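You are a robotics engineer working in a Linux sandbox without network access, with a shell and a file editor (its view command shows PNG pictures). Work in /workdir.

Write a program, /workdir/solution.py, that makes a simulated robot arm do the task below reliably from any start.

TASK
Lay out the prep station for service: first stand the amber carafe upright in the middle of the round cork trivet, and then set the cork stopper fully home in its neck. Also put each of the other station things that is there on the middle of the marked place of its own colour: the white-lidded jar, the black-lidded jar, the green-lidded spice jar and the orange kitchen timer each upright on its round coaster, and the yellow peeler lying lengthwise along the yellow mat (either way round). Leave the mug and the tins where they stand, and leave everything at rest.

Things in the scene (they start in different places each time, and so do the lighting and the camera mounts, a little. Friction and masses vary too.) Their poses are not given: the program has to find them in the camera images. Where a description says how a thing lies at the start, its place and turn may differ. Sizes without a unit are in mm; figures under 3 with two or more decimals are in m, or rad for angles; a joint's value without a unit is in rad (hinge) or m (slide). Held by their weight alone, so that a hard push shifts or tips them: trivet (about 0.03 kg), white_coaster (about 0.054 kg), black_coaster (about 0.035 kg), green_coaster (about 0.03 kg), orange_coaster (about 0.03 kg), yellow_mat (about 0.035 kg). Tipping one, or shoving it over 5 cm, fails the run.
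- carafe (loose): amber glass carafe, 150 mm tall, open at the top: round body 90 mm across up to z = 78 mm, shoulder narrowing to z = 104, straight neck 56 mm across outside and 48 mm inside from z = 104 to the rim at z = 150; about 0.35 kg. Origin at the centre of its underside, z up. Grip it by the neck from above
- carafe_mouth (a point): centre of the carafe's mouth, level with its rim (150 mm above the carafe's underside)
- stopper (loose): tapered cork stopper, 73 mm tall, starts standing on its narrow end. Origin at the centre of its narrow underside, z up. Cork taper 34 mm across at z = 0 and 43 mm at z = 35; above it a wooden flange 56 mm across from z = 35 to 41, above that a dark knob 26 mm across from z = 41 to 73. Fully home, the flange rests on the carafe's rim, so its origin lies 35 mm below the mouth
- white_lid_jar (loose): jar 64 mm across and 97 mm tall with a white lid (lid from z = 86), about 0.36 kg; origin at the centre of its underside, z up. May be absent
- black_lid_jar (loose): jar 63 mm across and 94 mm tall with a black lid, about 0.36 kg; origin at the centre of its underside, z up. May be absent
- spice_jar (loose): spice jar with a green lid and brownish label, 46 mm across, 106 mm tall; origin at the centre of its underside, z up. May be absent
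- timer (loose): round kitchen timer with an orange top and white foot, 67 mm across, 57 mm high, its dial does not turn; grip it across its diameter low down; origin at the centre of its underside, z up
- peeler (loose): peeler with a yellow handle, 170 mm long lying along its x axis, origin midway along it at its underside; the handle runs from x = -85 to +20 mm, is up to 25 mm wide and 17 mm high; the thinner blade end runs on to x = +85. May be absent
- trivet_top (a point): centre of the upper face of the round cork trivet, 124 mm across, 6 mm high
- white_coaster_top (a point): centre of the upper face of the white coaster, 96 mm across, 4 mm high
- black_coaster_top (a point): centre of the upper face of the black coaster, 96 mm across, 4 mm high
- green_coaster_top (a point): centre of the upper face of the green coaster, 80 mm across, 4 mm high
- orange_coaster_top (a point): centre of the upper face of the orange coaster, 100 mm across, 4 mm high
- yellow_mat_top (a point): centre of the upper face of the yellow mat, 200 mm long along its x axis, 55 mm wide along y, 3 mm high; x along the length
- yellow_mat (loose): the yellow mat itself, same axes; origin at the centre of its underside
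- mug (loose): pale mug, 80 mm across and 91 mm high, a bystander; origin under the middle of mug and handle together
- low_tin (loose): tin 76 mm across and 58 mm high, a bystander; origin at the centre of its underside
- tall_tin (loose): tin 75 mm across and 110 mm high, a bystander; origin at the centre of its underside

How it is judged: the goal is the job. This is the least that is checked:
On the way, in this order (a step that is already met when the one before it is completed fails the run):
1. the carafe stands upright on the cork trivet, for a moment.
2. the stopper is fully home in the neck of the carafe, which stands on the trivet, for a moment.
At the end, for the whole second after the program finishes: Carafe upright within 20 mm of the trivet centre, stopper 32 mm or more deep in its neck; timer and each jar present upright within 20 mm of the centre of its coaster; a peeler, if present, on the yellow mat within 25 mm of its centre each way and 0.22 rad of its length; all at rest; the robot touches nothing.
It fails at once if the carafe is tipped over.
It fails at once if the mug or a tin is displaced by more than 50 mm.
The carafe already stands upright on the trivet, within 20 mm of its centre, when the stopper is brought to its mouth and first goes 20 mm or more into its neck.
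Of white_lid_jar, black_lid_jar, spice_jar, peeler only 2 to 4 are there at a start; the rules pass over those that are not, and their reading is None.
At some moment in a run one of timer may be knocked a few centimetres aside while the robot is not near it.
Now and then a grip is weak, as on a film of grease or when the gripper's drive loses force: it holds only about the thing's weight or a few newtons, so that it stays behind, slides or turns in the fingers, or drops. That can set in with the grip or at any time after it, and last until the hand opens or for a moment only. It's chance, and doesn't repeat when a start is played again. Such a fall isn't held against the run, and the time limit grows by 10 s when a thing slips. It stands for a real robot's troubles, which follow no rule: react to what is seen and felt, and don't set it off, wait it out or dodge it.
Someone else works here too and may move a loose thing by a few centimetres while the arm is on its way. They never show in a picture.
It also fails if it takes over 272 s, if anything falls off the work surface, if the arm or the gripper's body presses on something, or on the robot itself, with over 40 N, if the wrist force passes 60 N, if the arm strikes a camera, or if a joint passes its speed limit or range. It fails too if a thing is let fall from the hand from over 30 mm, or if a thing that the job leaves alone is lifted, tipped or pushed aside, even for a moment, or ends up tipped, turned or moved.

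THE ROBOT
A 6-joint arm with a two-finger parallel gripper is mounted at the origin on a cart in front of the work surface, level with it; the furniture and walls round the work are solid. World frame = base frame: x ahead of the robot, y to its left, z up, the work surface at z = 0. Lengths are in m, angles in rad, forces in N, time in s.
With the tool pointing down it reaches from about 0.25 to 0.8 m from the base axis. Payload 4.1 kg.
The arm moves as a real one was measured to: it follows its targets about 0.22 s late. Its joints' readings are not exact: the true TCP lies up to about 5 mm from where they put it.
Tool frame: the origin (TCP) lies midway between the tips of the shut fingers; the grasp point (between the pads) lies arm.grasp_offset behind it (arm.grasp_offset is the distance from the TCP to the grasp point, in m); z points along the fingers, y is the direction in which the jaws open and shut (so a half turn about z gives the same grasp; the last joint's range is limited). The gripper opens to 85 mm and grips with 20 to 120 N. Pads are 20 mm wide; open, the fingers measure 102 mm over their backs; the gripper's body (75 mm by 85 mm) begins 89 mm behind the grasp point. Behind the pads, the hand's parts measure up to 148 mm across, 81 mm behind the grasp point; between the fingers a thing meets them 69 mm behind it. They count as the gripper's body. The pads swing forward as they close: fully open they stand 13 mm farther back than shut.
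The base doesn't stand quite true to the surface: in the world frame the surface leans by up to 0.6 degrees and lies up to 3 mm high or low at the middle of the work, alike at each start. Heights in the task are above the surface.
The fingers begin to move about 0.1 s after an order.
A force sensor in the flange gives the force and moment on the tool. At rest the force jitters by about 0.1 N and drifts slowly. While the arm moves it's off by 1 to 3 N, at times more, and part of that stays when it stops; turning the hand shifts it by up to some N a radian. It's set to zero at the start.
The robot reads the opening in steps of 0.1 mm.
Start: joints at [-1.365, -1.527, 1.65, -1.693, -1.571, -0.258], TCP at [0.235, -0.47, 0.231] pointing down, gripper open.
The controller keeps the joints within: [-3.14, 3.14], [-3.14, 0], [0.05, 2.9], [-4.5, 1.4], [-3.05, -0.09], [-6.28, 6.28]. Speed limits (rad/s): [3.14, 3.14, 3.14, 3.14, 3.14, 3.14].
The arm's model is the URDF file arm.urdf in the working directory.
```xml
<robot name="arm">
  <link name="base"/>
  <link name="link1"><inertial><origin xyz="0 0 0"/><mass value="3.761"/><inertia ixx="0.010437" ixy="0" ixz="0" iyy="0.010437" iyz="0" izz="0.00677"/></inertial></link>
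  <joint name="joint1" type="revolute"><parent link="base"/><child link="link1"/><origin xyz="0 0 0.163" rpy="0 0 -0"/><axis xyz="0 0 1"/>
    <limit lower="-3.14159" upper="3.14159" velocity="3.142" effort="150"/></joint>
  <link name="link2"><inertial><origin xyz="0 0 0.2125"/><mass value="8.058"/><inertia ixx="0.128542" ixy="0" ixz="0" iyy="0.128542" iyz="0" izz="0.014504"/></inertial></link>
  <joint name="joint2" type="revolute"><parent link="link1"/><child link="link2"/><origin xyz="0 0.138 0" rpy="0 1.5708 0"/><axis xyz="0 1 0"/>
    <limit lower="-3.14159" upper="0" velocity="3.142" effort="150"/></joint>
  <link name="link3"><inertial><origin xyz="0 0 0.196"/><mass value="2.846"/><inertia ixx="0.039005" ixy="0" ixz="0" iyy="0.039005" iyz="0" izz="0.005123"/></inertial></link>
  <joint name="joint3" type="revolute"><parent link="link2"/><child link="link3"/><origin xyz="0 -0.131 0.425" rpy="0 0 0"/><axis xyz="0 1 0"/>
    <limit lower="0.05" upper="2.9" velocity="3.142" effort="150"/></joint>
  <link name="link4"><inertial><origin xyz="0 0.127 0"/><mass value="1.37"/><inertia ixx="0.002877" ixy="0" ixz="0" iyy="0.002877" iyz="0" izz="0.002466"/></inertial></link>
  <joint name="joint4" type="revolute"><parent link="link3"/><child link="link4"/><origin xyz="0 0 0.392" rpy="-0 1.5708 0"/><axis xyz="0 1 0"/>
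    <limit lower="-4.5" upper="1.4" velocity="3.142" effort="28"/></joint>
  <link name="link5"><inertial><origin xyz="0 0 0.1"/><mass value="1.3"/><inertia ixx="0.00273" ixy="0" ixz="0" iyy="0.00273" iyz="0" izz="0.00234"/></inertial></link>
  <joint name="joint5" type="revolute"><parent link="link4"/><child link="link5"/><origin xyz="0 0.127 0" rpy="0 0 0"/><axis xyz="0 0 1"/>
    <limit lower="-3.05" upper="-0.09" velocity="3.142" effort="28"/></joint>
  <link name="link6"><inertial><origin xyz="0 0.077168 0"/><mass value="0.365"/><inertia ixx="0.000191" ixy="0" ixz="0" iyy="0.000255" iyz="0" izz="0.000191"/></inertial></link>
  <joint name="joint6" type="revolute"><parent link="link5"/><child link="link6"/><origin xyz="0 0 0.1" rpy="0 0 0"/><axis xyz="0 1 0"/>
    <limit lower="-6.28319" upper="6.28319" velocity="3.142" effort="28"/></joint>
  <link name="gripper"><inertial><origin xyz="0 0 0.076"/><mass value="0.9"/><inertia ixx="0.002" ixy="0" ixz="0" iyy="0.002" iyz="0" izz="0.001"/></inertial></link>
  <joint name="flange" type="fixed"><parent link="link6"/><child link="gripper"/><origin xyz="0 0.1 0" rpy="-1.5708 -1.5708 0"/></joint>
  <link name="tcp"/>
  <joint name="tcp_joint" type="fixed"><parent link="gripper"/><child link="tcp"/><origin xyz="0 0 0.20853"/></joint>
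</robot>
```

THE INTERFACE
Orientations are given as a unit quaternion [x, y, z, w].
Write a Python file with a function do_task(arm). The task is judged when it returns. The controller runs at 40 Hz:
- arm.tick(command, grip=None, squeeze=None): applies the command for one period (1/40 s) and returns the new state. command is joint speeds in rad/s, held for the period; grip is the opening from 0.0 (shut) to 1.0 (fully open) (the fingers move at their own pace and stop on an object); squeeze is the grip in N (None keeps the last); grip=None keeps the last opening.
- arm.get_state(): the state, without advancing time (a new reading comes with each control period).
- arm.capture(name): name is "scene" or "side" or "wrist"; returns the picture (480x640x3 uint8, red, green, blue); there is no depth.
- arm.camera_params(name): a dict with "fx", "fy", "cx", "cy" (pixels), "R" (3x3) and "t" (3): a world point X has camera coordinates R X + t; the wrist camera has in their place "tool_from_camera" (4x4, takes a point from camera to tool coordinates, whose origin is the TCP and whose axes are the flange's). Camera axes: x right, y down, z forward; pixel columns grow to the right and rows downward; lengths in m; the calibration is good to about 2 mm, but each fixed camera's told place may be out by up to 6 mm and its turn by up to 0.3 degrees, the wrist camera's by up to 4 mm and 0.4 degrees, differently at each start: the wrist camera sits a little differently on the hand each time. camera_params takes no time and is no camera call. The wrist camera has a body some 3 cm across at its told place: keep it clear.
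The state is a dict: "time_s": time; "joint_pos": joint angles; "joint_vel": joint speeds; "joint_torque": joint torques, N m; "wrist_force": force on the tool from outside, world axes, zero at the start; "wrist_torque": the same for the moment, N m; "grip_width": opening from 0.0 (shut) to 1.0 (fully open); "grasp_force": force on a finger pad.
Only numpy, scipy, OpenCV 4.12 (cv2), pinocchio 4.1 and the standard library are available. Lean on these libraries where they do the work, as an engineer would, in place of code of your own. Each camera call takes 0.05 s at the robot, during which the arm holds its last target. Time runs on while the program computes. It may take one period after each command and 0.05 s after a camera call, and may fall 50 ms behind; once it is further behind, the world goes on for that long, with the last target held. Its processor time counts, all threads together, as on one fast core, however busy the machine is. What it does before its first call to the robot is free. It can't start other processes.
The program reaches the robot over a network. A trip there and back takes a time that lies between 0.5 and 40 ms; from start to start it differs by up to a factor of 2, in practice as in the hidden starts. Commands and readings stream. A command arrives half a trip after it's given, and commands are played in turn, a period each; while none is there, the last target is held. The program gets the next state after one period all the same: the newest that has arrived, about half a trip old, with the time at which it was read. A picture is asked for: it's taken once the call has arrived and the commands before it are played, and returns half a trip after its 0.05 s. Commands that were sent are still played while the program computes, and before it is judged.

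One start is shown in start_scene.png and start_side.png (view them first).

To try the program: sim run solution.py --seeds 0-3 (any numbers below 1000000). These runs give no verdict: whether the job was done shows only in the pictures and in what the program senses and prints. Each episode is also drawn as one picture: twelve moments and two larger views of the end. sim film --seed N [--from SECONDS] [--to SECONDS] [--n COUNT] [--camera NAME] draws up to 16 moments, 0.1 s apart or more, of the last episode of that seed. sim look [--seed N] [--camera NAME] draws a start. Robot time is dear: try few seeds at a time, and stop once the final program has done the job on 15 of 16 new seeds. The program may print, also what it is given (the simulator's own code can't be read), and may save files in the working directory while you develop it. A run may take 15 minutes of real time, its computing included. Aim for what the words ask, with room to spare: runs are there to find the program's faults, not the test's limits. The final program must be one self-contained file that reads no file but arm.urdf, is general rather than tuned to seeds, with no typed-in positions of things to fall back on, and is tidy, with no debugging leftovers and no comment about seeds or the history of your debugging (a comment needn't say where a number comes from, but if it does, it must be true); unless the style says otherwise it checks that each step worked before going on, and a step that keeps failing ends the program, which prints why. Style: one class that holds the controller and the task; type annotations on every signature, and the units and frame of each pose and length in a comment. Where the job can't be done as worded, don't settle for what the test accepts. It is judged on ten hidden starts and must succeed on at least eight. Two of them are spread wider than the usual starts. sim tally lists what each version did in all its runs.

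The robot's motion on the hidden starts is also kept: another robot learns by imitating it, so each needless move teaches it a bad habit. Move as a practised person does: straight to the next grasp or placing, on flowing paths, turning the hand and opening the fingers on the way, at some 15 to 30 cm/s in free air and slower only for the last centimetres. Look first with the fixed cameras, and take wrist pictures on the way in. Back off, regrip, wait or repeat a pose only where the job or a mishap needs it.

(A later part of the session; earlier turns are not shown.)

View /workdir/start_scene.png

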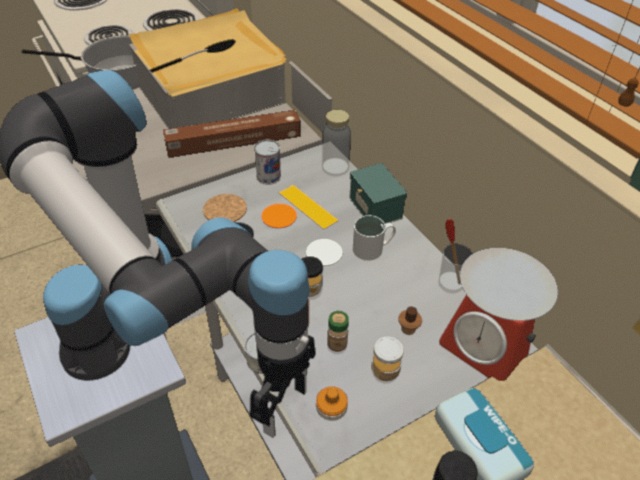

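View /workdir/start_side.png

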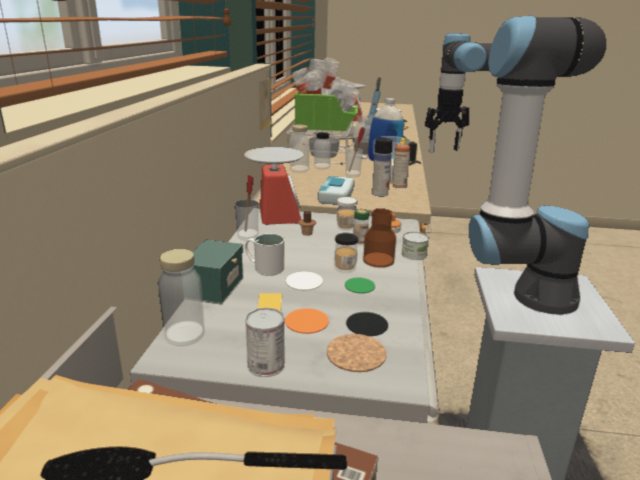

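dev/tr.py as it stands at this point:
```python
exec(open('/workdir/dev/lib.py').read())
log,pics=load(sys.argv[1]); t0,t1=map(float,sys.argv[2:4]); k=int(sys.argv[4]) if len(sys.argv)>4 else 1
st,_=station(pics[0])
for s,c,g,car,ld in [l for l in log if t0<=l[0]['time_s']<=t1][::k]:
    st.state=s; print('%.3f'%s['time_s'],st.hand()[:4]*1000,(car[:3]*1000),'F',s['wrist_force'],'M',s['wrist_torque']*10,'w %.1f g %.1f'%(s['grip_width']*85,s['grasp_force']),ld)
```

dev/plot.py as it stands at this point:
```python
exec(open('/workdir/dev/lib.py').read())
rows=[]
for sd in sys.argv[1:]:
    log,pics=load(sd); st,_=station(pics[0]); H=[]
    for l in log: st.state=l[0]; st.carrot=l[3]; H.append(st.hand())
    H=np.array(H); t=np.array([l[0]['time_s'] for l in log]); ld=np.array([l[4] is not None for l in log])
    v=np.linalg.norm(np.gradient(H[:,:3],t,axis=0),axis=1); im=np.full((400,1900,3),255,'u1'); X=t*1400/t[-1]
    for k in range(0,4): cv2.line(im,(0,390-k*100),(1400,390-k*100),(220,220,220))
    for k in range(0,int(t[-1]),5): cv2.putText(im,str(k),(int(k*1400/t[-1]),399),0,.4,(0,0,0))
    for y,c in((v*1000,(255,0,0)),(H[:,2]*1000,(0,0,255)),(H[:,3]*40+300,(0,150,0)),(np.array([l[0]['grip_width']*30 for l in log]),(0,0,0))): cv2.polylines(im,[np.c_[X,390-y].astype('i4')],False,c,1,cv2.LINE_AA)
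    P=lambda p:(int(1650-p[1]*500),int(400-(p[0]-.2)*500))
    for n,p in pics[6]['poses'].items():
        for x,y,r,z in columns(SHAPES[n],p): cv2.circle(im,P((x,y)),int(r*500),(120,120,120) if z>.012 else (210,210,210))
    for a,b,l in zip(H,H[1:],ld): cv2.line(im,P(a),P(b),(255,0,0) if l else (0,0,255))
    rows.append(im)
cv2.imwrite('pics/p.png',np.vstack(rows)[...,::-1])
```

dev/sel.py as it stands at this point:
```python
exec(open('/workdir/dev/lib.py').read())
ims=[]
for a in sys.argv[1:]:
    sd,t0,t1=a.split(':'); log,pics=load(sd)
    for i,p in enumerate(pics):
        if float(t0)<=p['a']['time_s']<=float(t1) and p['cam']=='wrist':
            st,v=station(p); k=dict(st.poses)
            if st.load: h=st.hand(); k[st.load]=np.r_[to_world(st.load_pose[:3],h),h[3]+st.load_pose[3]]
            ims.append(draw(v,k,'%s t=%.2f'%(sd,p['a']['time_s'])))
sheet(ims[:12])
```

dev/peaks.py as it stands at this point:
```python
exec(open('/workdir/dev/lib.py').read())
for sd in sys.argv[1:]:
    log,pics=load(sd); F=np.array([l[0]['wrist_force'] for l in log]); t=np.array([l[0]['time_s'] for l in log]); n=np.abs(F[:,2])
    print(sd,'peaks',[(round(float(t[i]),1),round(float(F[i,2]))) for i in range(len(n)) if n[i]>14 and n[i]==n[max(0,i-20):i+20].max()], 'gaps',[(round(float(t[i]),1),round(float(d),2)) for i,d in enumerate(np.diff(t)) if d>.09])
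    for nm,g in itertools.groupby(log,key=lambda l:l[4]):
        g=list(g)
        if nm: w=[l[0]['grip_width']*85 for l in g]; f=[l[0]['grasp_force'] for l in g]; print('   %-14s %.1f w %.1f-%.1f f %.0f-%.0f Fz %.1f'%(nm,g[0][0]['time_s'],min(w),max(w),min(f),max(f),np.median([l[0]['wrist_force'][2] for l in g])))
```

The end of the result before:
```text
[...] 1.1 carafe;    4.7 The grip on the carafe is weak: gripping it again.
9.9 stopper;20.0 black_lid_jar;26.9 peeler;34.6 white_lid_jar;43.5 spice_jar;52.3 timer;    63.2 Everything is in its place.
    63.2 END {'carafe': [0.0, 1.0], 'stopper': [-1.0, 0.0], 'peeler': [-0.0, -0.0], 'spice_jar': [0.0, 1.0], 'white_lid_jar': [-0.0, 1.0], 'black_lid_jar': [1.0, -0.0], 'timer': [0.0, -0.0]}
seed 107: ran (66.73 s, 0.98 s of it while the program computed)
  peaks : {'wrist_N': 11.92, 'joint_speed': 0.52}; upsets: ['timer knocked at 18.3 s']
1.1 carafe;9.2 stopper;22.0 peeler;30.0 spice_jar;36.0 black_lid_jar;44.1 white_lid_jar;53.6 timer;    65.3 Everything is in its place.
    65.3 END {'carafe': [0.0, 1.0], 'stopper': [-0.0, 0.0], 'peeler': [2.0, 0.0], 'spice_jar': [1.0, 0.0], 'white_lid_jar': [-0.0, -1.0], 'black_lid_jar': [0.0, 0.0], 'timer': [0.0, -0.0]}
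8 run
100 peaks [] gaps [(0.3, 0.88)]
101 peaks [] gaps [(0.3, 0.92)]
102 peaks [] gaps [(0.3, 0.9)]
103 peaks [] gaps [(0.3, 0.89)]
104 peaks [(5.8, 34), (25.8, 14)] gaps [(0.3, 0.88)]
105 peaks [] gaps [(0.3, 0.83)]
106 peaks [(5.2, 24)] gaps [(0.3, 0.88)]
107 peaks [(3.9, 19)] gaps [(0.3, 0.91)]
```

```bash
cd /workdir && python dev/tr.py 104 4.2 7.2 2; echo; python dev/tr.py 104 9 11.2 6; echo; python dev/tr.py 104 25.3 26.1 2; echo;  python dev/tr.py 106 4.2 5.8 2; python dev/plot.py 104 105 107 102; python dev/sel.py 104:4:12 105:21:27.5
```

View /workdir/pics/w.png

View /workdir/pics/p.png

```text
4.217 [  440.5  -175.1   106.1 -1047.2] [ 440.5 -175.1  106. ] F [-0.2  0.2  0.2] M [-0.2  0.   0. ] w 59.2 g 0.0 None
4.267 [  440.8  -175.4   106.5 -1047.2] [ 440.5 -175.1  106. ] F [0.2 0.5 4.7] M [0.3 0.3 0. ] w 54.7 g 25.9 None
4.317 [  440.8  -175.3   106.4 -1047.2] [ 440.5 -175.1  106. ] F [0.3 0.4 5.6] M [-0.1  0.6 -0. ] w 54.7 g 26.0 None
4.417 [  440.8  -175.3   106.5 -1047.2] [ 440.5 -175.1  106. ] F [0.2 0.4 5.8] M [-0.   0.5 -0. ] w 54.7 g 26.0 carafe
4.517 [  440.6  -175.2   106.2 -1047.2] [ 440.5 -175.1  115. ] F [-0.1  0.   2.1] M [ 0.2  0.6 -0.2] w 54.0 g 24.5 carafe
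4.567 [  440.6  -175.2   106.1 -1047.2] [ 440.5 -175.1  124. ] F [-0.2 -0.   1.9] M [ 0.3  0.8 -0.1] w 54.0 g 24.5 carafe
4.617 [  440.6  -175.2   106.2 -1047.2] [ 440.5 -175.1  133. ] F [ 0.4 -0.3  0. ] M [-0.7 -0.9 -0.1] w 54.0 g 24.3 carafe
4.667 [  440.5  -175.1   106.3 -1047.2] [ 440.2 -163.6  135.4] F [ 0.1  0.2 -2. ] M [-0.2 -0.1 -0.1] w 54.0 g 24.0 carafe
4.717 [  440.4  -175.    106.8 -1047.2] [ 439.9 -150.7  136.9] F [-0.2  0.2 -2.4] M [-0.1 -0.3 -0.1] w 54.0 g 23.7 carafe
4.767 [  440.3  -174.9   108.2 -1047.2] [ 439.4 -137.8  138.1] F [-0.5 -0.2 -2. ] M [-0.6  0.3 -0. ] w 54.0 g 22.8 carafe
4.817 [  440.3  -174.6   110.6 -1047. ] [ 439.1 -124.9  139.5] F [ 0.  -0.4 -2.2] M [-1.1  0.4 -0. ] w 54.0 g 20.1 carafe
4.867 [  440.3  -173.8   113.9 -1046.3] [ 438.7 -112.   141. ] F [-0.8 -1.  -2.5] M [-1.6  0.2 -0. ] w 54.0 g 18.4 carafe
4.917 [  440.4  -171.9   118.  -1044.8] [438.4 -99.1 142.5] F [-0.8 -1.1 -1.6] M [-2.2  0.3 -0.1] w 54.0 g 16.6 carafe
4.967 [  440.4  -168.5   122.5 -1042.1] [438.1 -86.1 143.9] F [-0.1 -1.6 -1.6] M [-2.7  0.4 -0. ] w 54.0 g 14.8 carafe
5.017 [  440.4  -163.2   126.9 -1038. ] [ 439.5 -137.4  138.5] F [-0.  -2.  -1.7] M [-3.   0.4 -0. ] w 54.0 g 13.0 carafe
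5.067 [  440.3  -156.7   130.7 -1032.8] [ 439.5 -137.4  137. ] F [ 1.3 -1.1 -2.8] M [-1.2 -1.5 -0.1] w 52.5 g 34.5 carafe
5.117 [  440.1  -150.9   133.6 -1028.1] [ 439.5 -137.4  135.5] F [-0.   1.  -2.3] M [3.8 1.3 0.1] w 52.5 g 34.5 carafe
5.167 [  439.9  -146.6   135.6 -1024.5] [ 439.5 -137.4  134. ] F [-0.3  0.7 -3.1] M [ 0.8 -0.4  0.1] w 52.5 g 34.5 carafe
5.217 [  439.8  -143.5   137.  -1022.1] [ 439.5 -137.4  132.5] F [-0.3  0.6 -3.2] M [1.3 0.  0.1] w 52.5 g 34.5 carafe
5.267 [  439.6  -141.4   137.6 -1020.4] [ 439.5 -137.4  131. ] F [-0.5  0.7 -3.4] M [ 1.5  0.6 -0.3] w 52.5 g 34.5 carafe
5.317 [  439.6  -140.    137.9 -1019.3] [ 439.5 -137.4  129.5] F [-0.4 -0.4 -3.3] M [ 0.  -0.3  0. ] w 52.5 g 34.5 carafe
5.367 [  439.5  -139.1   137.6 -1018.7] [ 439.5 -137.4  128. ] F [-0.1 -0.2 -3. ] M [1.  0.7 0. ] w 52.5 g 34.5 carafe
5.417 [  439.4  -138.5   137.  -1018.2] [ 439.5 -137.4  126.5] F [ 0.2 -0.2 -2.9] M [ 0.3  0.  -0.1] w 52.5 g 34.5 carafe
5.467 [  439.4  -138.1   136.1 -1017.9] [ 439.5 -137.4  125. ] F [ 0.1  0.3 -2.7] M [ 0.1  0.2 -0.2] w 52.5 g 34.5 carafe
5.517 [  439.4  -137.8   134.9 -1017.7] [ 439.5 -137.4  123.5] F [ 0.2  0.1 -3.3] M [0.4 0.3 0. ] w 52.5 g 34.5 carafe
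5.567 [  439.3  -137.7   133.6 -1017.6] [ 439.5 -137.4  122. ] F [ 0.2 -0.2 -3.3] M [-0.1 -0.1  0. ] w 52.5 g 34.5 carafe
5.617 [  439.3  -137.5   132.3 -1017.5] [ 439.5 -137.4  120.5] F [ 0.2 -0.1 -3.3] M [0.5 0.4 0. ] w 52.5 g 34.5 carafe
5.667 [  439.3  -137.5   130.8 -1017.5] [ 439.5 -137.4  119. ] F [ 0.  -0.1 -3. ] M [ 0.2  0.2 -0. ] w 52.5 g 34.5 carafe
5.717 [  439.3  -137.4   129.3 -1017.5] [ 439.5 -137.4  117.5] F [-0.2  0.  -2.7] M [ 0.2  0.1 -0. ] w 52.5 g 34.5 carafe
5.767 [  439.7  -137.7   128.4 -1017.5] [ 439.3 -137.4  128.9] F [-4.7  3.4 25.4] M [ 7.  14.1 -0.1] w 52.5 g 37.0 None
5.817 [  440.4  -138.2   128.3 -1017.4] [ 439.3 -137.4  128.9] F [-4.3  3.4 34. ] M [ 6.5 16.4 -0.3] w 52.5 g 37.7 None
5.867 [  440.2  -138.1   128.1 -1017.4] [ 439.3 -137.4  128.9] F [-0.1 -0.5  0.1] M [-1.6  0.2  0. ] w 55.0 g 0.6 None
5.917 [  439.5  -137.5   127.5 -1017.5] [ 439.3 -137.4  128.9] F [ 0.3  0.5 -0.2] M [ 0.2  0.3 -0.2] w 62.2 g 0.0 None
5.967 [  439.4  -137.5   127.7 -1017.5] [ 439.3 -137.4  128.9] F [ 0.1  0.7 -0.3] M [-0.   0.2 -0.1] w 69.6 g 0.0 None
6.017 [  439.4  -137.5   128.1 -1017.5] [ 439.3 -137.4  127.7] F [0.1 0.4 0.1] M [-0.1  0.1 -0.1] w 74.5 g 0.0 None
6.067 [  439.4  -137.4   128.3 -1017.5] [ 439.3 -137.4  125.2] F [0.2 0.4 0.1] M [-0.1  0.  -0.2] w 74.7 g 0.0 None
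6.117 [  439.3  -137.4   128.5 -1017.5] [ 439.4 -137.4  122.7] F [ 0.4  0.2 -0.1] M [-0.1  0.1 -0.1] w 74.7 g 0.0 None
6.167 [  439.4  -137.4   128.6 -1017.5] [ 439.4 -137.4  120.2] F [0.1 0.4 0.1] M [-0.1  0.1 -0.1] w 74.7 g 0.0 None
6.217 [  439.4  -137.4   128.6 -1017.5] [ 439.4 -137.4  117.7] F [ 0.1  0.5 -0. ] M [-0.1 -0.1  0. ] w 74.7 g 0.0 None
6.267 [  439.4  -137.4   128.4 -1017.5] [ 439.4 -137.4  115.2] F [ 0.2  0.6 -0. ] M [ 0.   0.1 -0.1] w 74.7 g 0.0 None
6.317 [  439.4  -137.4   127.9 -1017.5] [ 439.4 -137.4  112.7] F [0.2 0.3 0.2] M [-0.1  0.1 -0.2] w 74.7 g 0.0 None
6.367 [  439.4  -137.4   127.  -1017.5] [ 439.4 -137.4  110.2] F [0.  0.4 0.5] M [ 0.   0.  -0.2] w 74.7 g 0.0 None
6.417 [  439.4  -137.5   125.8 -1017.5] [ 439.5 -137.4  107.7] F [0.2 0.1 0.7] M [0.  0.  0.1] w 74.7 g 0.0 None
6.467 [  439.4  -137.5   124.2 -1017.5] [ 439.5 -137.4  106.6] F [-0.2  0.1  0.9] M [ 0.1  0.1 -0.1] w 74.7 g 0.0 None
6.517 [  439.4  -137.4   122.2 -1017.5] [ 439.5 -137.4  106.6] F [-0.2  0.4  0.7] M [ 0.   0.2 -0.1] w 74.7 g 0.0 None
6.567 [  439.4  -137.5   120.  -1017.5] [ 439.5 -137.4  106.6] F [ 0.1 -0.1  0.5] M [-0. -0.  0.] w 74.7 g 0.0 None
6.617 [  439.4  -137.5   117.8 -1017.4] [ 439.5 -137.4  106.6] F [-0.1 -0.2  1. ] M [-0.2  0.1 -0. ] w 74.7 g 0.0 None
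6.667 [  439.4  -137.5   115.5 -1017.4] [ 439.5 -137.4  106.6] F [-0.2  0.2 -0. ] M [-0.   0.  -0.1] w 74.7 g 0.0 None
6.717 [  439.4  -137.5   113.3 -1017.4] [ 439.5 -137.4  106.6] F [0.2 0.5 0.5] M [-0.2  0.  -0. ] w 74.7 g 0.0 None
6.767 [  439.4  -137.5   111.4 -1017.4] [ 439.5 -137.4  106.6] F [0.  0.9 0.2] M [-0.1  0.1 -0.1] w 74.7 g 0.0 None
6.817 [  439.5  -137.5   109.9 -1017.4] [ 439.5 -137.4  106.6] F [ 0.1 -0.1  0.1] M [-0.1  0.1  0. ] w 74.7 g 0.0 None
6.867 [  439.4  -137.4   108.6 -1017.4] [ 439.5 -137.4  106.6] F [-0.3  0.5  0.2] M [-0.1  0.  -0.1] w 74.7 g 0.0 None
6.917 [  439.4  -137.4   107.8 -1017.4] [ 439.5 -137.4  106.6] F [-0.2  0.3  0.2] M [-0.1  0.  -0.1] w 74.7 g 0.0 None
7.017 [  439.4  -137.4   107.  -1017.4] [ 439.5 -137.4  106.6] F [-0.4 -0.1  0.2] M [-0.1  0.1 -0. ] w 74.7 g 0.0 None
7.125 [  439.5  -137.5   106.7 -1017.4] [ 439.5 -137.4  106.6] F [-0.2 -0.2  0.2] M [-0.2 -0.  -0. ] w 60.2 g 0.0 None
7.175 [  439.6  -137.5   106.8 -1017.4] [ 439.5 -137.4  106.6] F [-0.8  0.1  6.8] M [-1.5  2.9 -0.5] w 53.7 g 24.7 None

9.000 [ 433.6  111.9  153.6 -804.6] [429.5 216.4 149.5] F [-0.4  1.  -2.2] M [ 0.3  0.3 -0.1] w 53.7 g 26.0 carafe
9.150 [ 432.5  150.8  152.8 -771.2] [428.5 252.4 146.6] F [ 0.1 -0.9 -2.7] M [ 0.3  0.3 -0.2] w 53.7 g 26.0 carafe
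9.358 [ 430.9  201.9  150.2 -727.5] [429.5 279.3 143.7] F [-0.7  0.9 -3.1] M [ 0.2  0.1 -0. ] w 53.7 g 26.0 carafe
9.508 [ 429.9  234.4  147.9 -699.5] [429.7 281.8 136.8] F [ 0.6  0.7 -2.9] M [0.8 0.1 0. ] w 53.7 g 26.0 carafe
9.708 [ 429.4  266.8  143.8 -669.5] [429.9 281.7 126.9] F [ 0.2  0.9 -2.7] M [1.5 0.1 0.1] w 53.7 g 26.0 carafe
9.858 [ 429.5  278.1  138.6 -658.1] [430.5 281.7 119.4] F [ 0.7  0.6 -2.9] M [ 1.   0.2 -0.1] w 53.7 g 26.0 carafe
10.058 [ 429.7  281.3  129.2 -654.8] [430.7 281.7 117.5] F [-0.5  0.5 -2.6] M [ 0.2  0.1 -0.1] w 53.7 g 26.0 carafe
10.208 [ 430.1  281.6  122.7 -654.6] [430.9 282.8 116.7] F [ 0.1  0.8 -3.3] M [ 0.1  0.  -0.2] w 53.7 g 26.0 carafe
10.358 [ 430.4  281.7  118.6 -654.6] [430.9 282.8 115.5] F [ 0.3  0.7 -3. ] M [ 0.   0.2 -0. ] w 53.7 g 26.0 carafe
10.508 [ 430.6  282.2  117.  -654.5] [430.9 282.8 114.3] F [ 0.3  0.5 -2.9] M [ 0.   0.1 -0.2] w 53.7 g 26.0 carafe
10.658 [ 430.7  282.6  116.  -654.5] [430.9 282.8 113.1] F [ 0.2  0.7 -2.8] M [ 0.   0.1 -0. ] w 53.7 g 26.0 carafe
10.808 [ 430.7  282.7  114.9 -654.5] [430.9 282.8 111.9] F [-2.5  0.9  4.1] M [-1.2  7.7 -0.5] w 53.7 g 26.7 carafe
11.117 [ 430.8  282.7  115.  -654.5] [430.7 282.7 115.2] F [-0.1  0.9  0.2] M [-0.2 -0.1 -0.3] w 73.7 g 0.0 None

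25.308 [ 439.9  -22.2   52.9 -654.5] [440.1 -21.6  50. ] F [-0.3  0.8 -2.9] M [-0.2 -0.1 -0.1] w 61.8 g 26.9 black_lid_jar
25.358 [ 439.9  -22.    52.5 -654.5] [440.1 -21.6  49.6] F [-0.3  1.  -2.6] M [-0.   0.1 -0.3] w 61.8 g 26.9 black_lid_jar
25.408 [ 439.9  -21.9   52.2 -654.5] [440.1 -21.6  49.2] F [-0.2  0.8 -2.5] M [-0.2  0.  -0.2] w 61.8 g 26.9 black_lid_jar
25.458 [ 439.9  -21.7   51.8 -654.5] [440.1 -21.6  48.8] F [-0.2  0.9 -2.7] M [ 0.   0.1 -0.2] w 61.8 g 26.9 black_lid_jar
25.508 [ 439.9  -21.6   51.5 -654.5] [440.1 -21.6  48.4] F [ 0.3  1.1 -2.6] M [-0.1  0.  -0.2] w 61.8 g 26.9 black_lid_jar
25.558 [ 439.9  -21.6   51.1 -654.5] [440.1 -21.6  48. ] F [ 0.2  0.7 -3. ] M [-0.1  0.  -0.2] w 61.8 g 26.9 black_lid_jar
25.608 [ 439.9  -21.6   50.7 -654.5] [440.1 -21.6  47.6] F [ 0.3  0.6 -2.7] M [ 0.2 -0.  -0.2] w 61.8 g 26.9 black_lid_jar
25.658 [ 439.9  -21.6   50.3 -654.5] [440.1 -21.6  47.2] F [-0.3  0.7 -2.8] M [-0.1 -0.2 -0.2] w 61.8 g 26.9 black_lid_jar
25.708 [ 439.9  -21.6   49.9 -654.5] [440.1 -21.6  46.8] F [-0.4  1.  -1.3] M [ 0.5  1.  -0.3] w 61.8 g 27.1 black_lid_jar
25.758 [ 440.   -21.6   49.7 -654.5] [439.9 -21.6  50.1] F [-5.1  2.2 11.7] M [ 3.5 15.  -0.2] w 61.8 g 28.1 None
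25.858 [ 440.1  -21.6   49.6 -654.5] [439.9 -21.6  50.1] F [ 0.1  0.5 -0.6] M [-0.3  0.1 -0.1] w 64.2 g 0.0 None
25.967 [ 440.   -21.6   49.7 -654.5] [439.9 -21.6  50.1] F [0.3 0.6 0.3] M [-0.   0.  -0.1] w 80.0 g 0.0 None
26.067 [ 440.   -21.6   49.9 -654.5] [439.9 -21.6  50.1] F [0.2 0.5 0.1] M [-0.1  0.1 -0.1] w 81.7 g 0.0 None

4.217 [  546.9  -255.8   106.4 -1047.2] [ 546.9 -255.8  106.3] F [-0.1 -0.2 -0.1] M [-0.1  0.   0. ] w 67.9 g 0.0 None
4.267 [  546.9  -255.8   106.3 -1047.2] [ 546.9 -255.8  106.3] F [-0.  -0.1  0.1] M [0.  0.  0.1] w 60.4 g 0.0 None
4.317 [  547.1  -255.9   106.5 -1047.2] [ 546.9 -255.8  106.3] F [ 0.9 -2.3  3.4] M [-4.  -3.  -0.1] w 54.4 g 26.9 None
4.367 [  547.2  -256.    106.7 -1047.2] [ 546.9 -255.8  106.3] F [ 0.4 -0.3  4.7] M [ 0.  -0.6  0.2] w 54.4 g 27.8 None
4.475 [  547.2  -256.    106.7 -1047.2] [ 546.9 -255.8  106.3] F [ 0.4 -0.1  3.9] M [ 0.  -0.6  0. ] w 54.4 g 27.7 carafe
4.575 [  547.   -255.9   106.4 -1047.2] [ 546.9 -255.8  115.3] F [-0.3  0.1  1.2] M [0.4 0.5 0. ] w 54.2 g 18.3 carafe
4.625 [  547.   -255.9   106.4 -1047.2] [ 546.9 -255.8  124.3] F [ 0.1 -0.4 -0.9] M [-0.6 -0.7  0.1] w 54.2 g 15.9 carafe
4.675 [  547.   -255.8   106.4 -1047.2] [ 546.9 -255.8  107. ] F [ 0.3 -0.4 -0.7] M [-0.9 -1.   0.1] w 54.3 g 12.3 carafe
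4.725 [  546.9  -255.8   106.5 -1047.2] [ 546.9 -255.8  106.7] F [ 0.  -0.1 -1. ] M [ 0.  -0.4 -0. ] w 54.4 g 11.6 None
4.775 [  546.9  -255.8   106.7 -1047.2] [ 546.9 -255.8  106.7] F [-0.3 -0.1 -1. ] M [-0.1  0.   0.1] w 54.4 g 11.5 None
4.825 [  546.9  -255.8   107.  -1047.2] [ 546.9 -255.8  106.7] F [-0.3 -0.1  0.3] M [-0.1  0.1  0.1] w 56.7 g 0.0 None
4.875 [  546.9  -255.9   107.2 -1047.2] [ 546.9 -255.8  106.7] F [-0.2 -0.1  0.6] M [-0.   0.2  0.1] w 64.0 g 0.0 None
4.925 [  547.   -255.9   107.3 -1047.2] [ 546.9 -255.8  106.7] F [-0.3 -0.2  0.5] M [0.1 0.1 0. ] w 71.5 g 0.0 None
4.975 [  546.9  -255.9   107.3 -1047.2] [ 546.9 -255.8  106.7] F [-0.2 -0.1  0.3] M [0.  0.3 0. ] w 74.4 g 0.0 None
5.075 [  546.9  -255.8   107.1 -1047.2] [ 546.9 -255.8  106.7] F [-0.1 -0.1  0.3] M [-0.1  0.1  0.1] w 74.4 g 0.0 None
5.175 [  546.9  -255.8   106.9 -1047.2] [ 546.9 -255.8  106.7] F [-0.2  0.1  0.1] M [-0.   0.  -0.1] w 61.1 g 0.0 None
5.225 [  546.9  -255.8   106.8 -1047.2] [ 546.9 -255.8  106.7] F [-4.3  3.5 24. ] M [ 9.9 13.6  0. ] w 54.1 g 22.1 None
5.275 [  547.1  -256.    107.  -1047.2] [ 546.9 -255.8  108.2] F [-0.   0.1  3.8] M [-0.4  0.3 -0. ] w 53.7 g 29.0 None
5.325 [  547.1  -255.9   107.  -1047.2] [ 546.9 -255.8  108.2] F [-0.1  0.2  3.6] M [0.  0.7 0. ] w 53.7 g 29.0 None
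5.425 [  547.1  -256.    107.  -1047.2] [ 546.9 -255.8  108.2] F [ 0.2 -0.1  2.1] M [-0.8 -0.9 -0.1] w 53.7 g 29.0 carafe
5.525 [  547.   -255.9   107.  -1047.2] [ 546.9 -255.8  108.2] F [-0.2 -0.1 -0.5] M [-0.6 -0.5  0.2] w 53.7 g 28.6 carafe
5.575 [  546.9  -255.8   107.1 -1047.2] [ 546.9 -255.8  117.2] F [-0.2 -0.1 -2.1] M [-0.1 -0.6  0.2] w 53.7 g 28.5 carafe
5.625 [  546.8  -255.7   107.1 -1047.2] [ 546.9 -255.8  126.2] F [-0.4  0.1 -3.2] M [0.1 0.3 0.2] w 53.7 g 28.4 carafe
5.675 [  546.7  -255.7   107.3 -1047.2] [ 546.9 -255.8  135.2] F [-0.3  0.1 -3.2] M [-0.  -0.1  0.2] w 53.7 g 28.4 carafe
5.725 [  546.7  -255.7   107.7 -1047.2] [ 545.2 -246.8  143.2] F [-0.3 -0.2 -3.7] M [0.1 0.1 0.1] w 53.7 g 28.4 carafe
5.775 [  546.7  -255.7   108.5 -1047.2] [ 543.7 -236.8  151.4] F [-0.6  0.1 -3.4] M [0.  0.2 0.1] w 53.7 g 28.4 carafe
```

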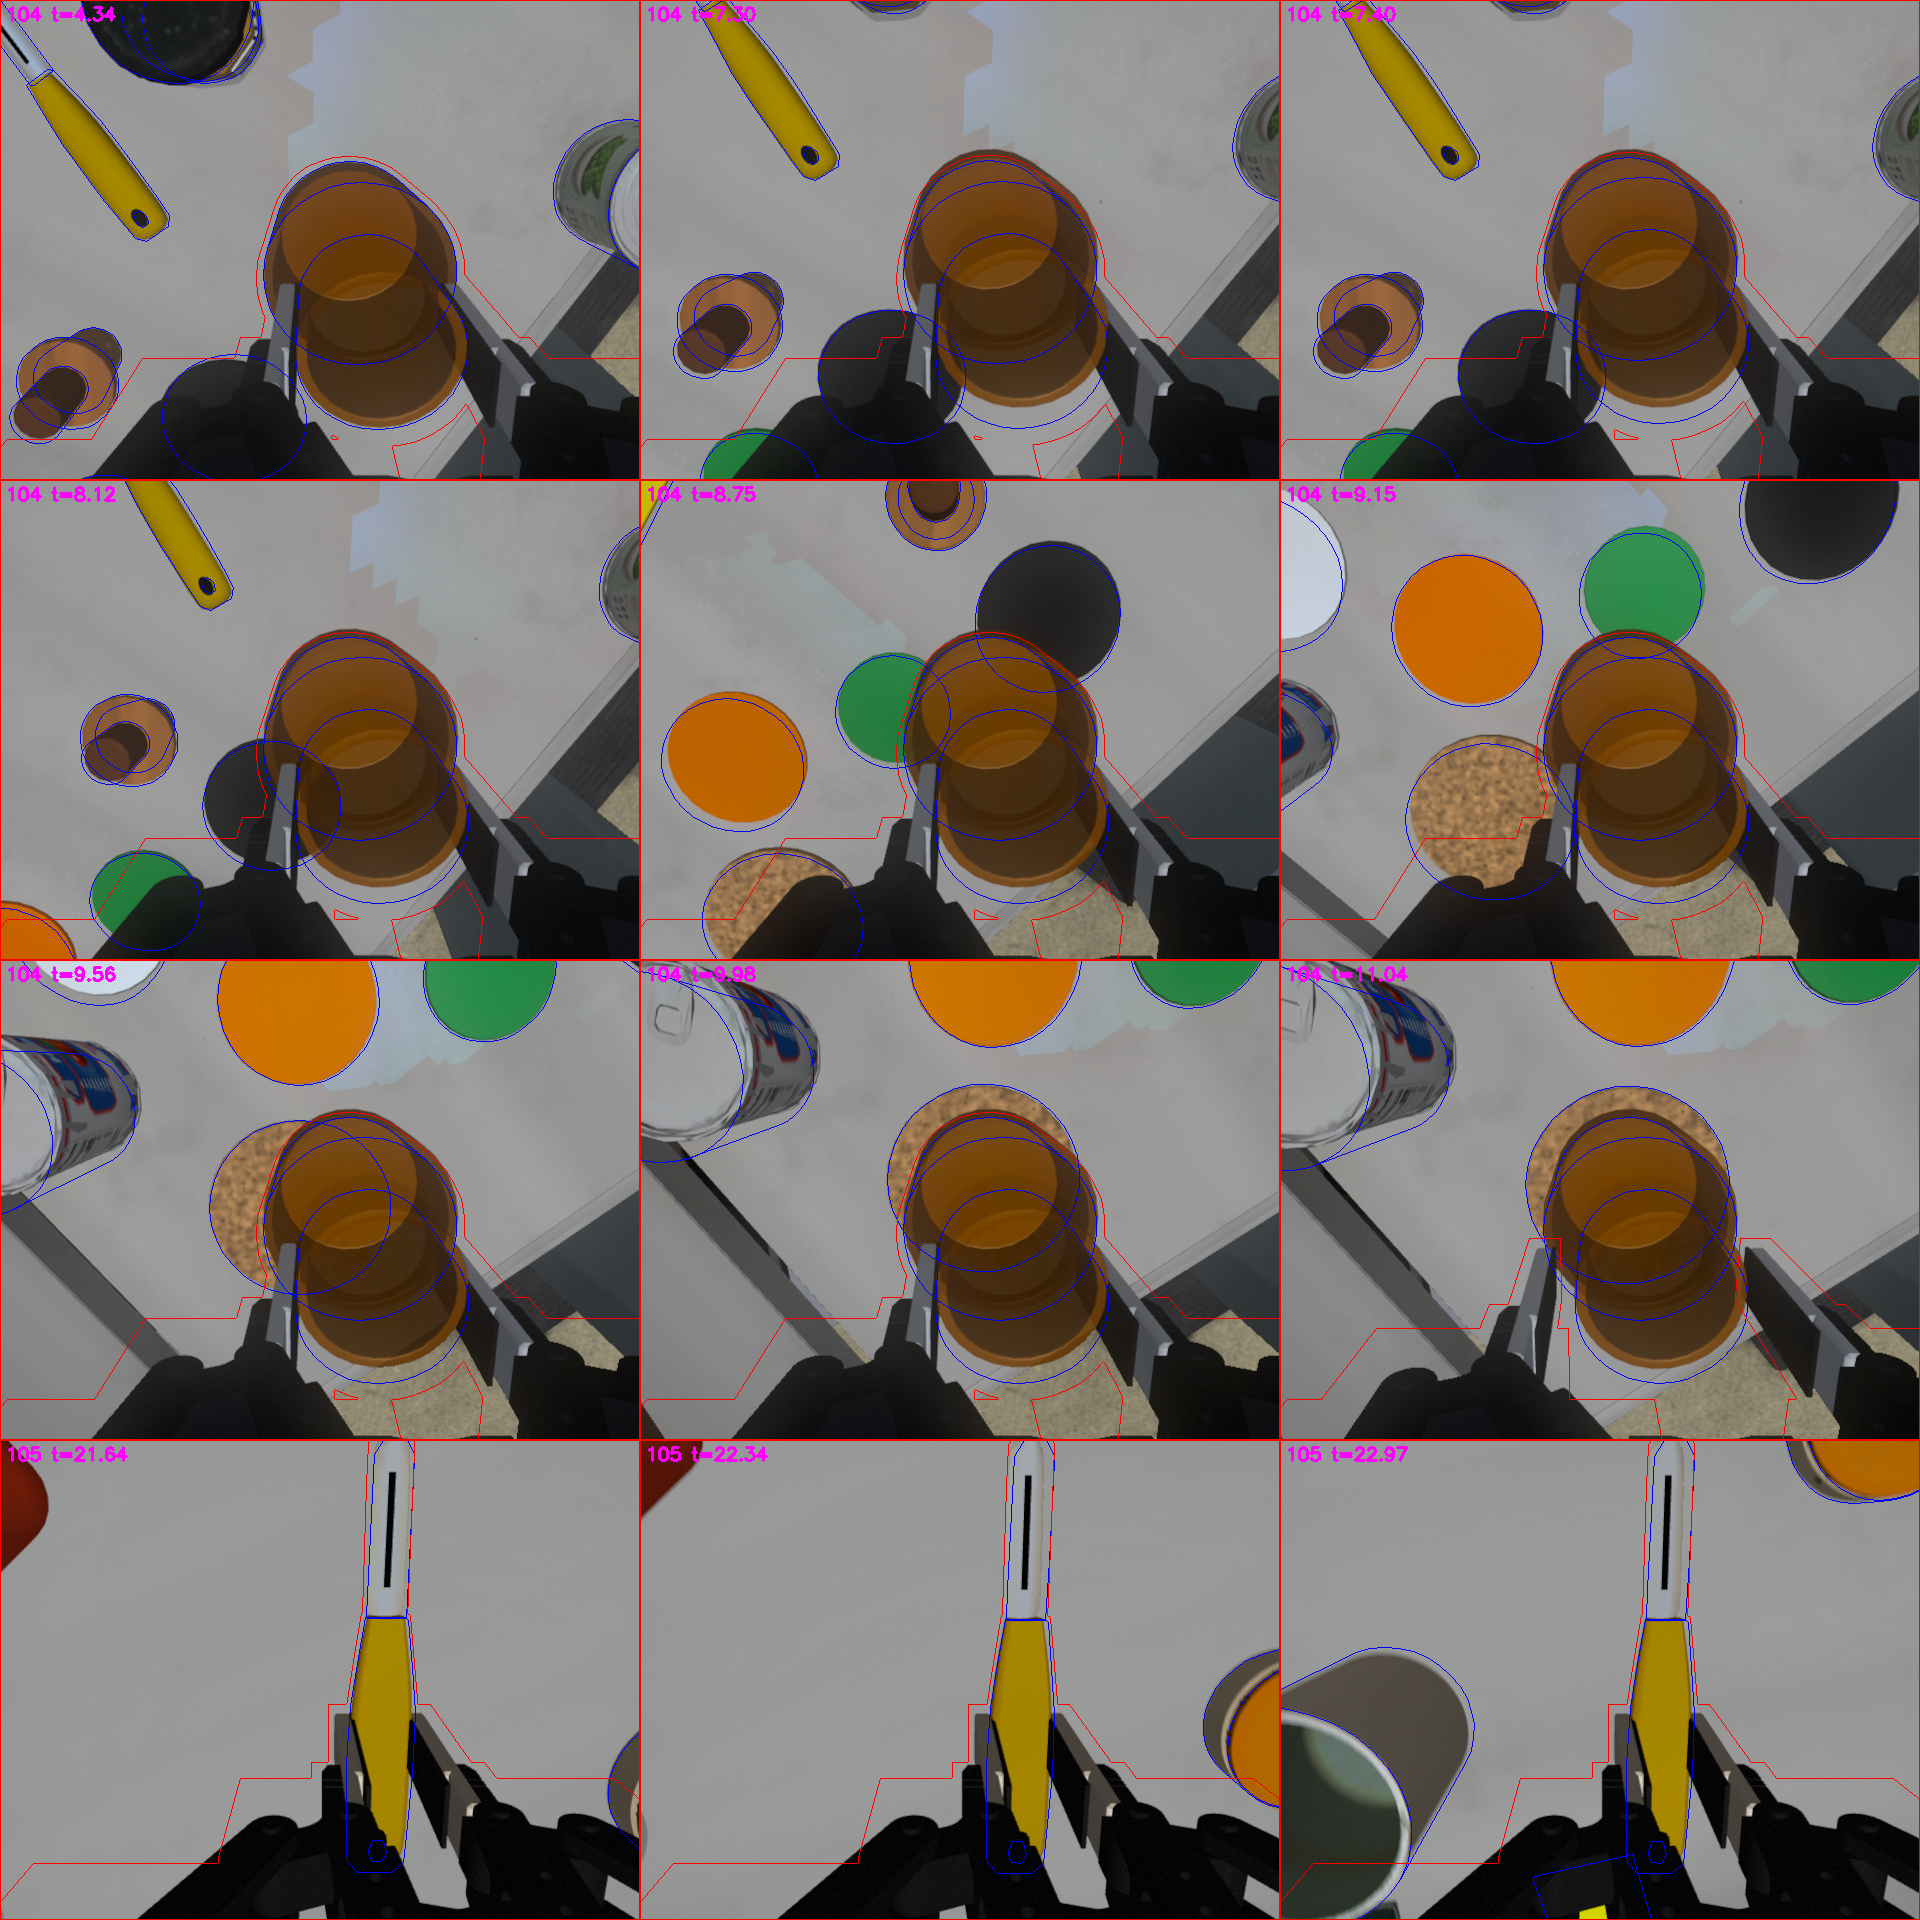

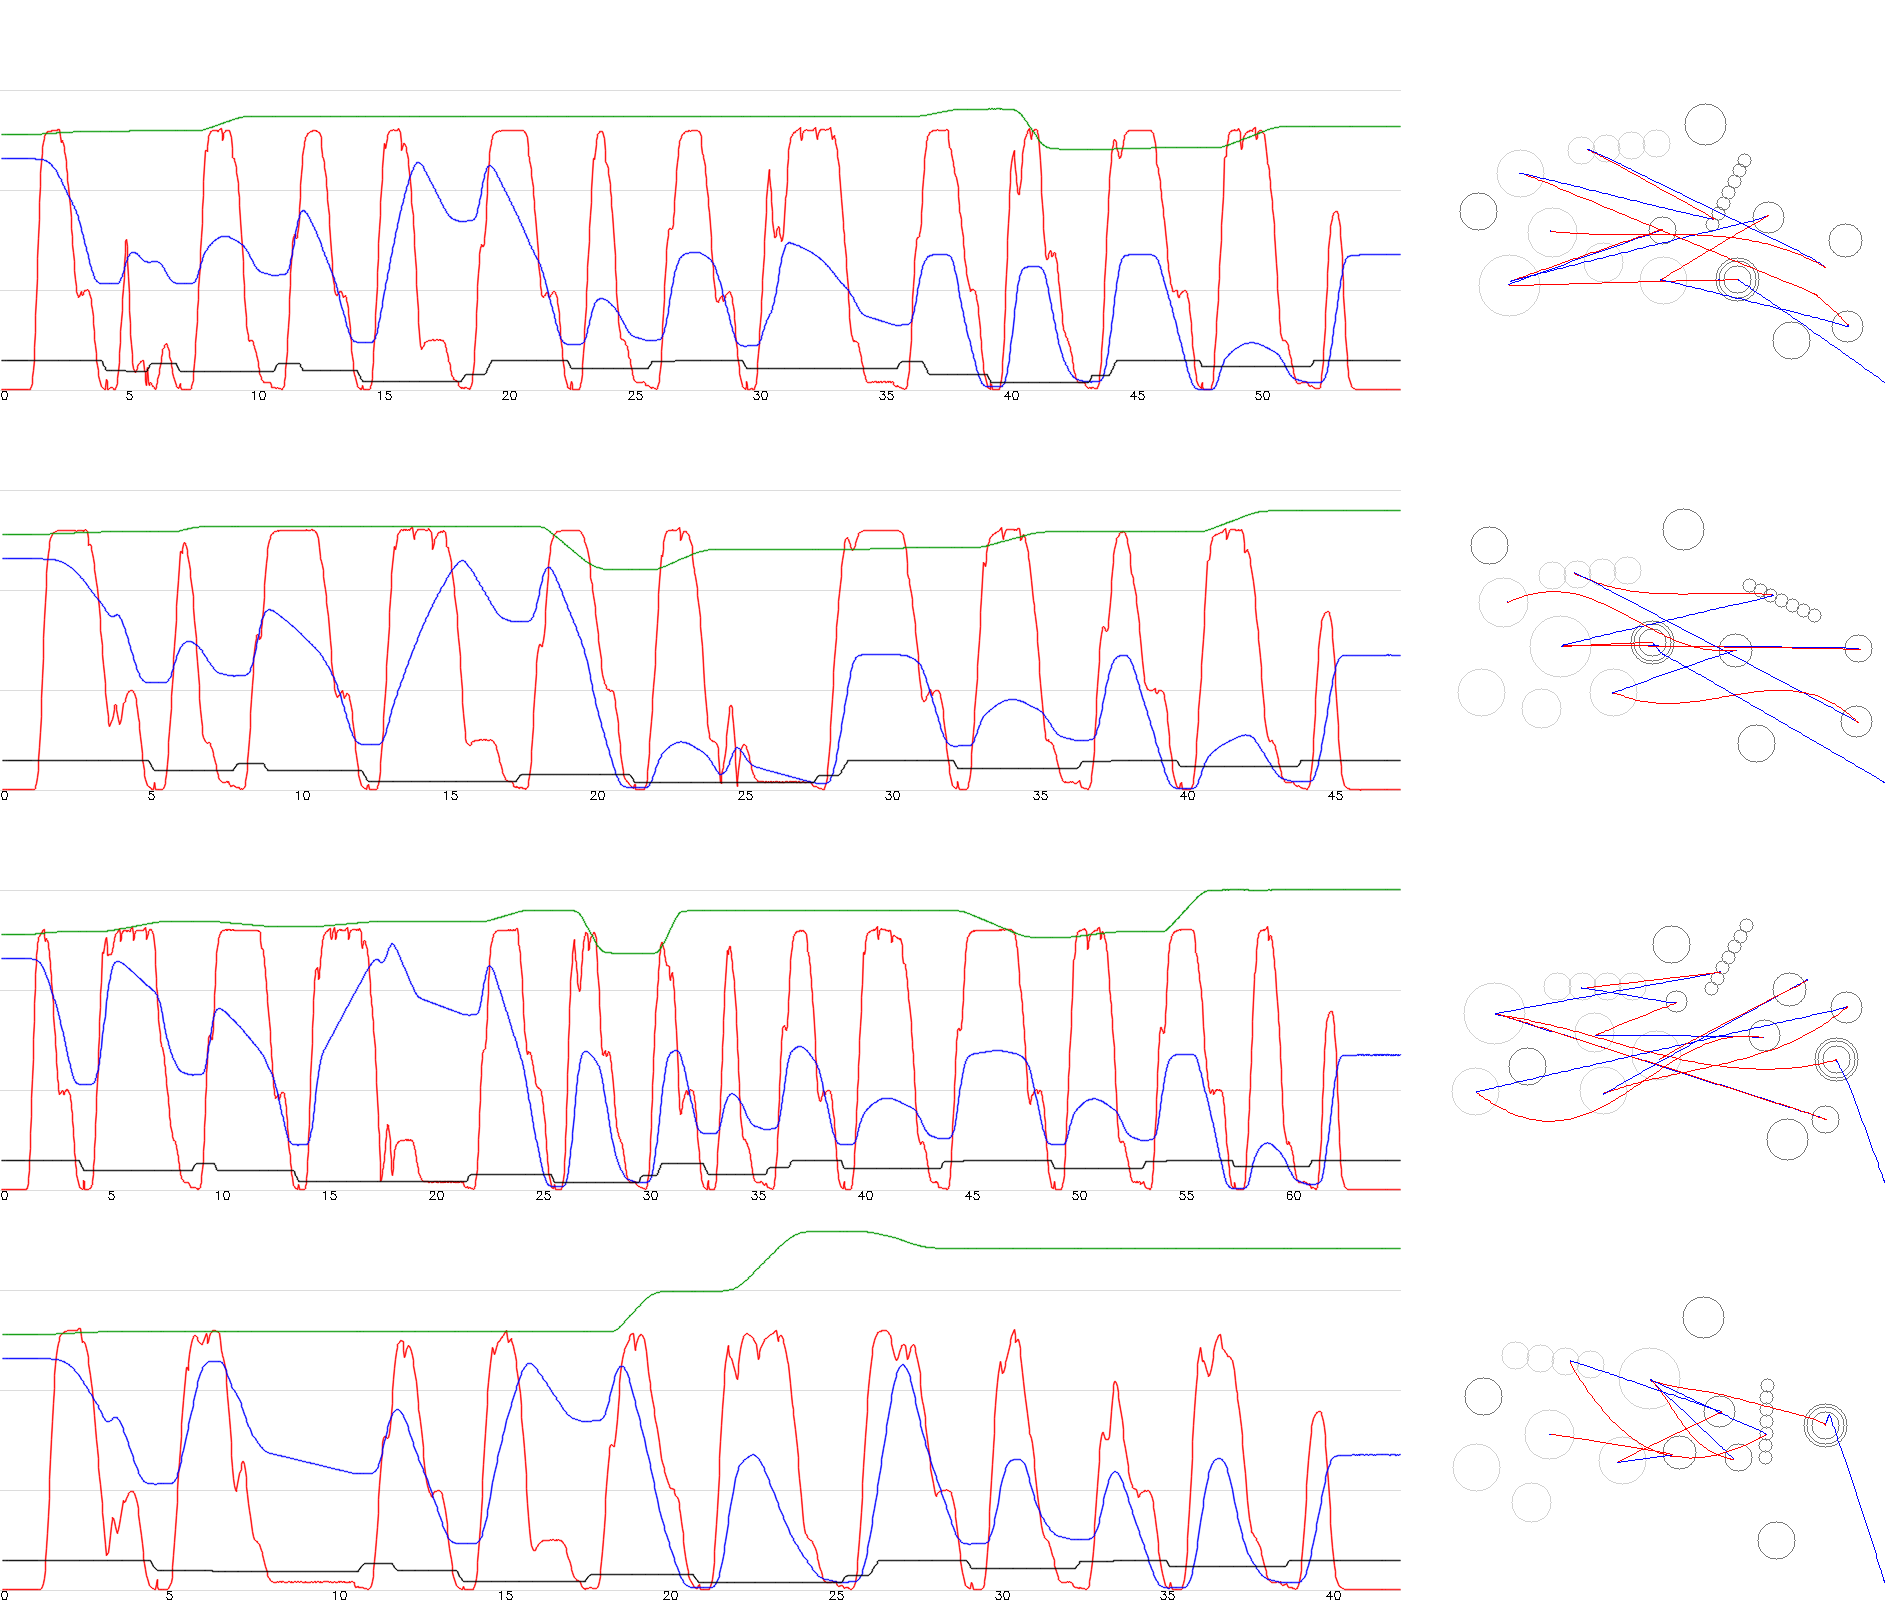

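```bash
cd /workdir && python dev/peaks.py 100 101 102 103 104 105 106 107 | awk '!/peaks/{split($4,w,"-");split($6,f,"-"); if(w[2]-w[1]>0.3||f[2]>28) print s,$0; next}{s=$1}'; cat > dev/lt.py <<'P'
exec(open('/workdir/dev/lib.py').read())
for sd in sys.argv[1:]:
    log,pics=load(sd); mark=None; cur=None; o=[]
    for p in pics:
        if p['cam']!='wrist': continue
        if p['load']!=cur:
            if o and (min(x[1] for x in o)<0.8 or max(x[2] for x in o)>0.03): print(sd,cur,'mark %.2f'%mark.edge,' '.join('%.1f:%.2f/%+.2f@%d'%x for x in o))
            cur=p['load']; mark=None; o=[]
        if not cur: continue
        st,v=station(p)
        if mark is None:
            lp=p['load_pose'].copy(); lp[0]=st.fit_load(v,lp,(0.004,0.001,0.,0.)).pose[0]; mark=st.fit_load(v,lp,(0.001,0.,0.004,0.)); continue
        now=st.fit_load(v,mark.pose,(0.001,0.,0.004,0.))
        lo=max((st.fit_load(v,mark.pose-(0,0,s,0),(0.002,0.,0.005,0.)) for s in np.arange(0.009,0.05,0.009)),key=lambda s:s.edge)
        o.append((p['a']['time_s'],now.edge/mark.edge,lo.edge-now.edge,(mark.pose[2]-lo.pose[2])*1000))
P
python dev/lt.py 100 101 102 103 104 105 106 107 27 28 30 31 33
```

```text
101    stopper        10.7 w 23.9-25.4 f 2-26 Fz 1.9
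102    carafe         4.8 w 53.5-54.3 f 27-33 Fz -3.9
103    spice_jar      21.2 w 43.8-44.6 f 7-25 Fz 2.3
103    timer          50.5 w 65.3-66.2 f 12-35 Fz -1.6
104    carafe         4.3 w 52.5-54.7 f 13-37 Fz -2.7
104    white_lid_jar  29.9 w 61.5-62.1 f 21-30 Fz -2.9
106    carafe         5.3 w 53.7-53.7 f 28-29 Fz -3.2
107    stopper        14.0 w 23.3-25.3 f 4-30 Fz -0.3
107    timer          57.8 w 65.7-65.7 f 28-29 Fz -1.1
104 carafe mark 0.52 7.3:0.52/+0.05@9 7.4:0.52/+0.05@9 8.1:0.49/+0.06@9 8.8:0.50/+0.05@9 9.2:0.56/+0.04@9 9.6:0.57/+0.02@9 10.0:0.55/+0.03@9
104 stopper mark 0.68 15.2:0.99/+0.02@2 15.9:0.95/+0.03@2 16.3:0.83/+0.01@3 16.7:0.80/+0.03@3
104 white_lid_jar mark 0.48 30.6:1.01/+0.07@13 31.2:1.01/+0.01@6 31.8:0.96/-0.00@14 32.4:0.95/+0.07@13 33.0:0.95/+0.05@14 33.5:1.00/+0.04@13 33.9:1.01/+0.06@14
105 peeler mark 0.41 22.3:0.97/+0.02@8 23.0:0.93/+0.02@8 23.4:1.01/+0.02@8 23.8:1.55/+0.02@5 24.2:1.38/+0.08@8
30 white_lid_jar mark 0.48 28.4:0.99/+0.03@16 28.9:1.03/+0.06@15 29.3:1.13/-0.02@3 29.8:1.04/+0.07@14 30.0:1.00/+0.08@14
```

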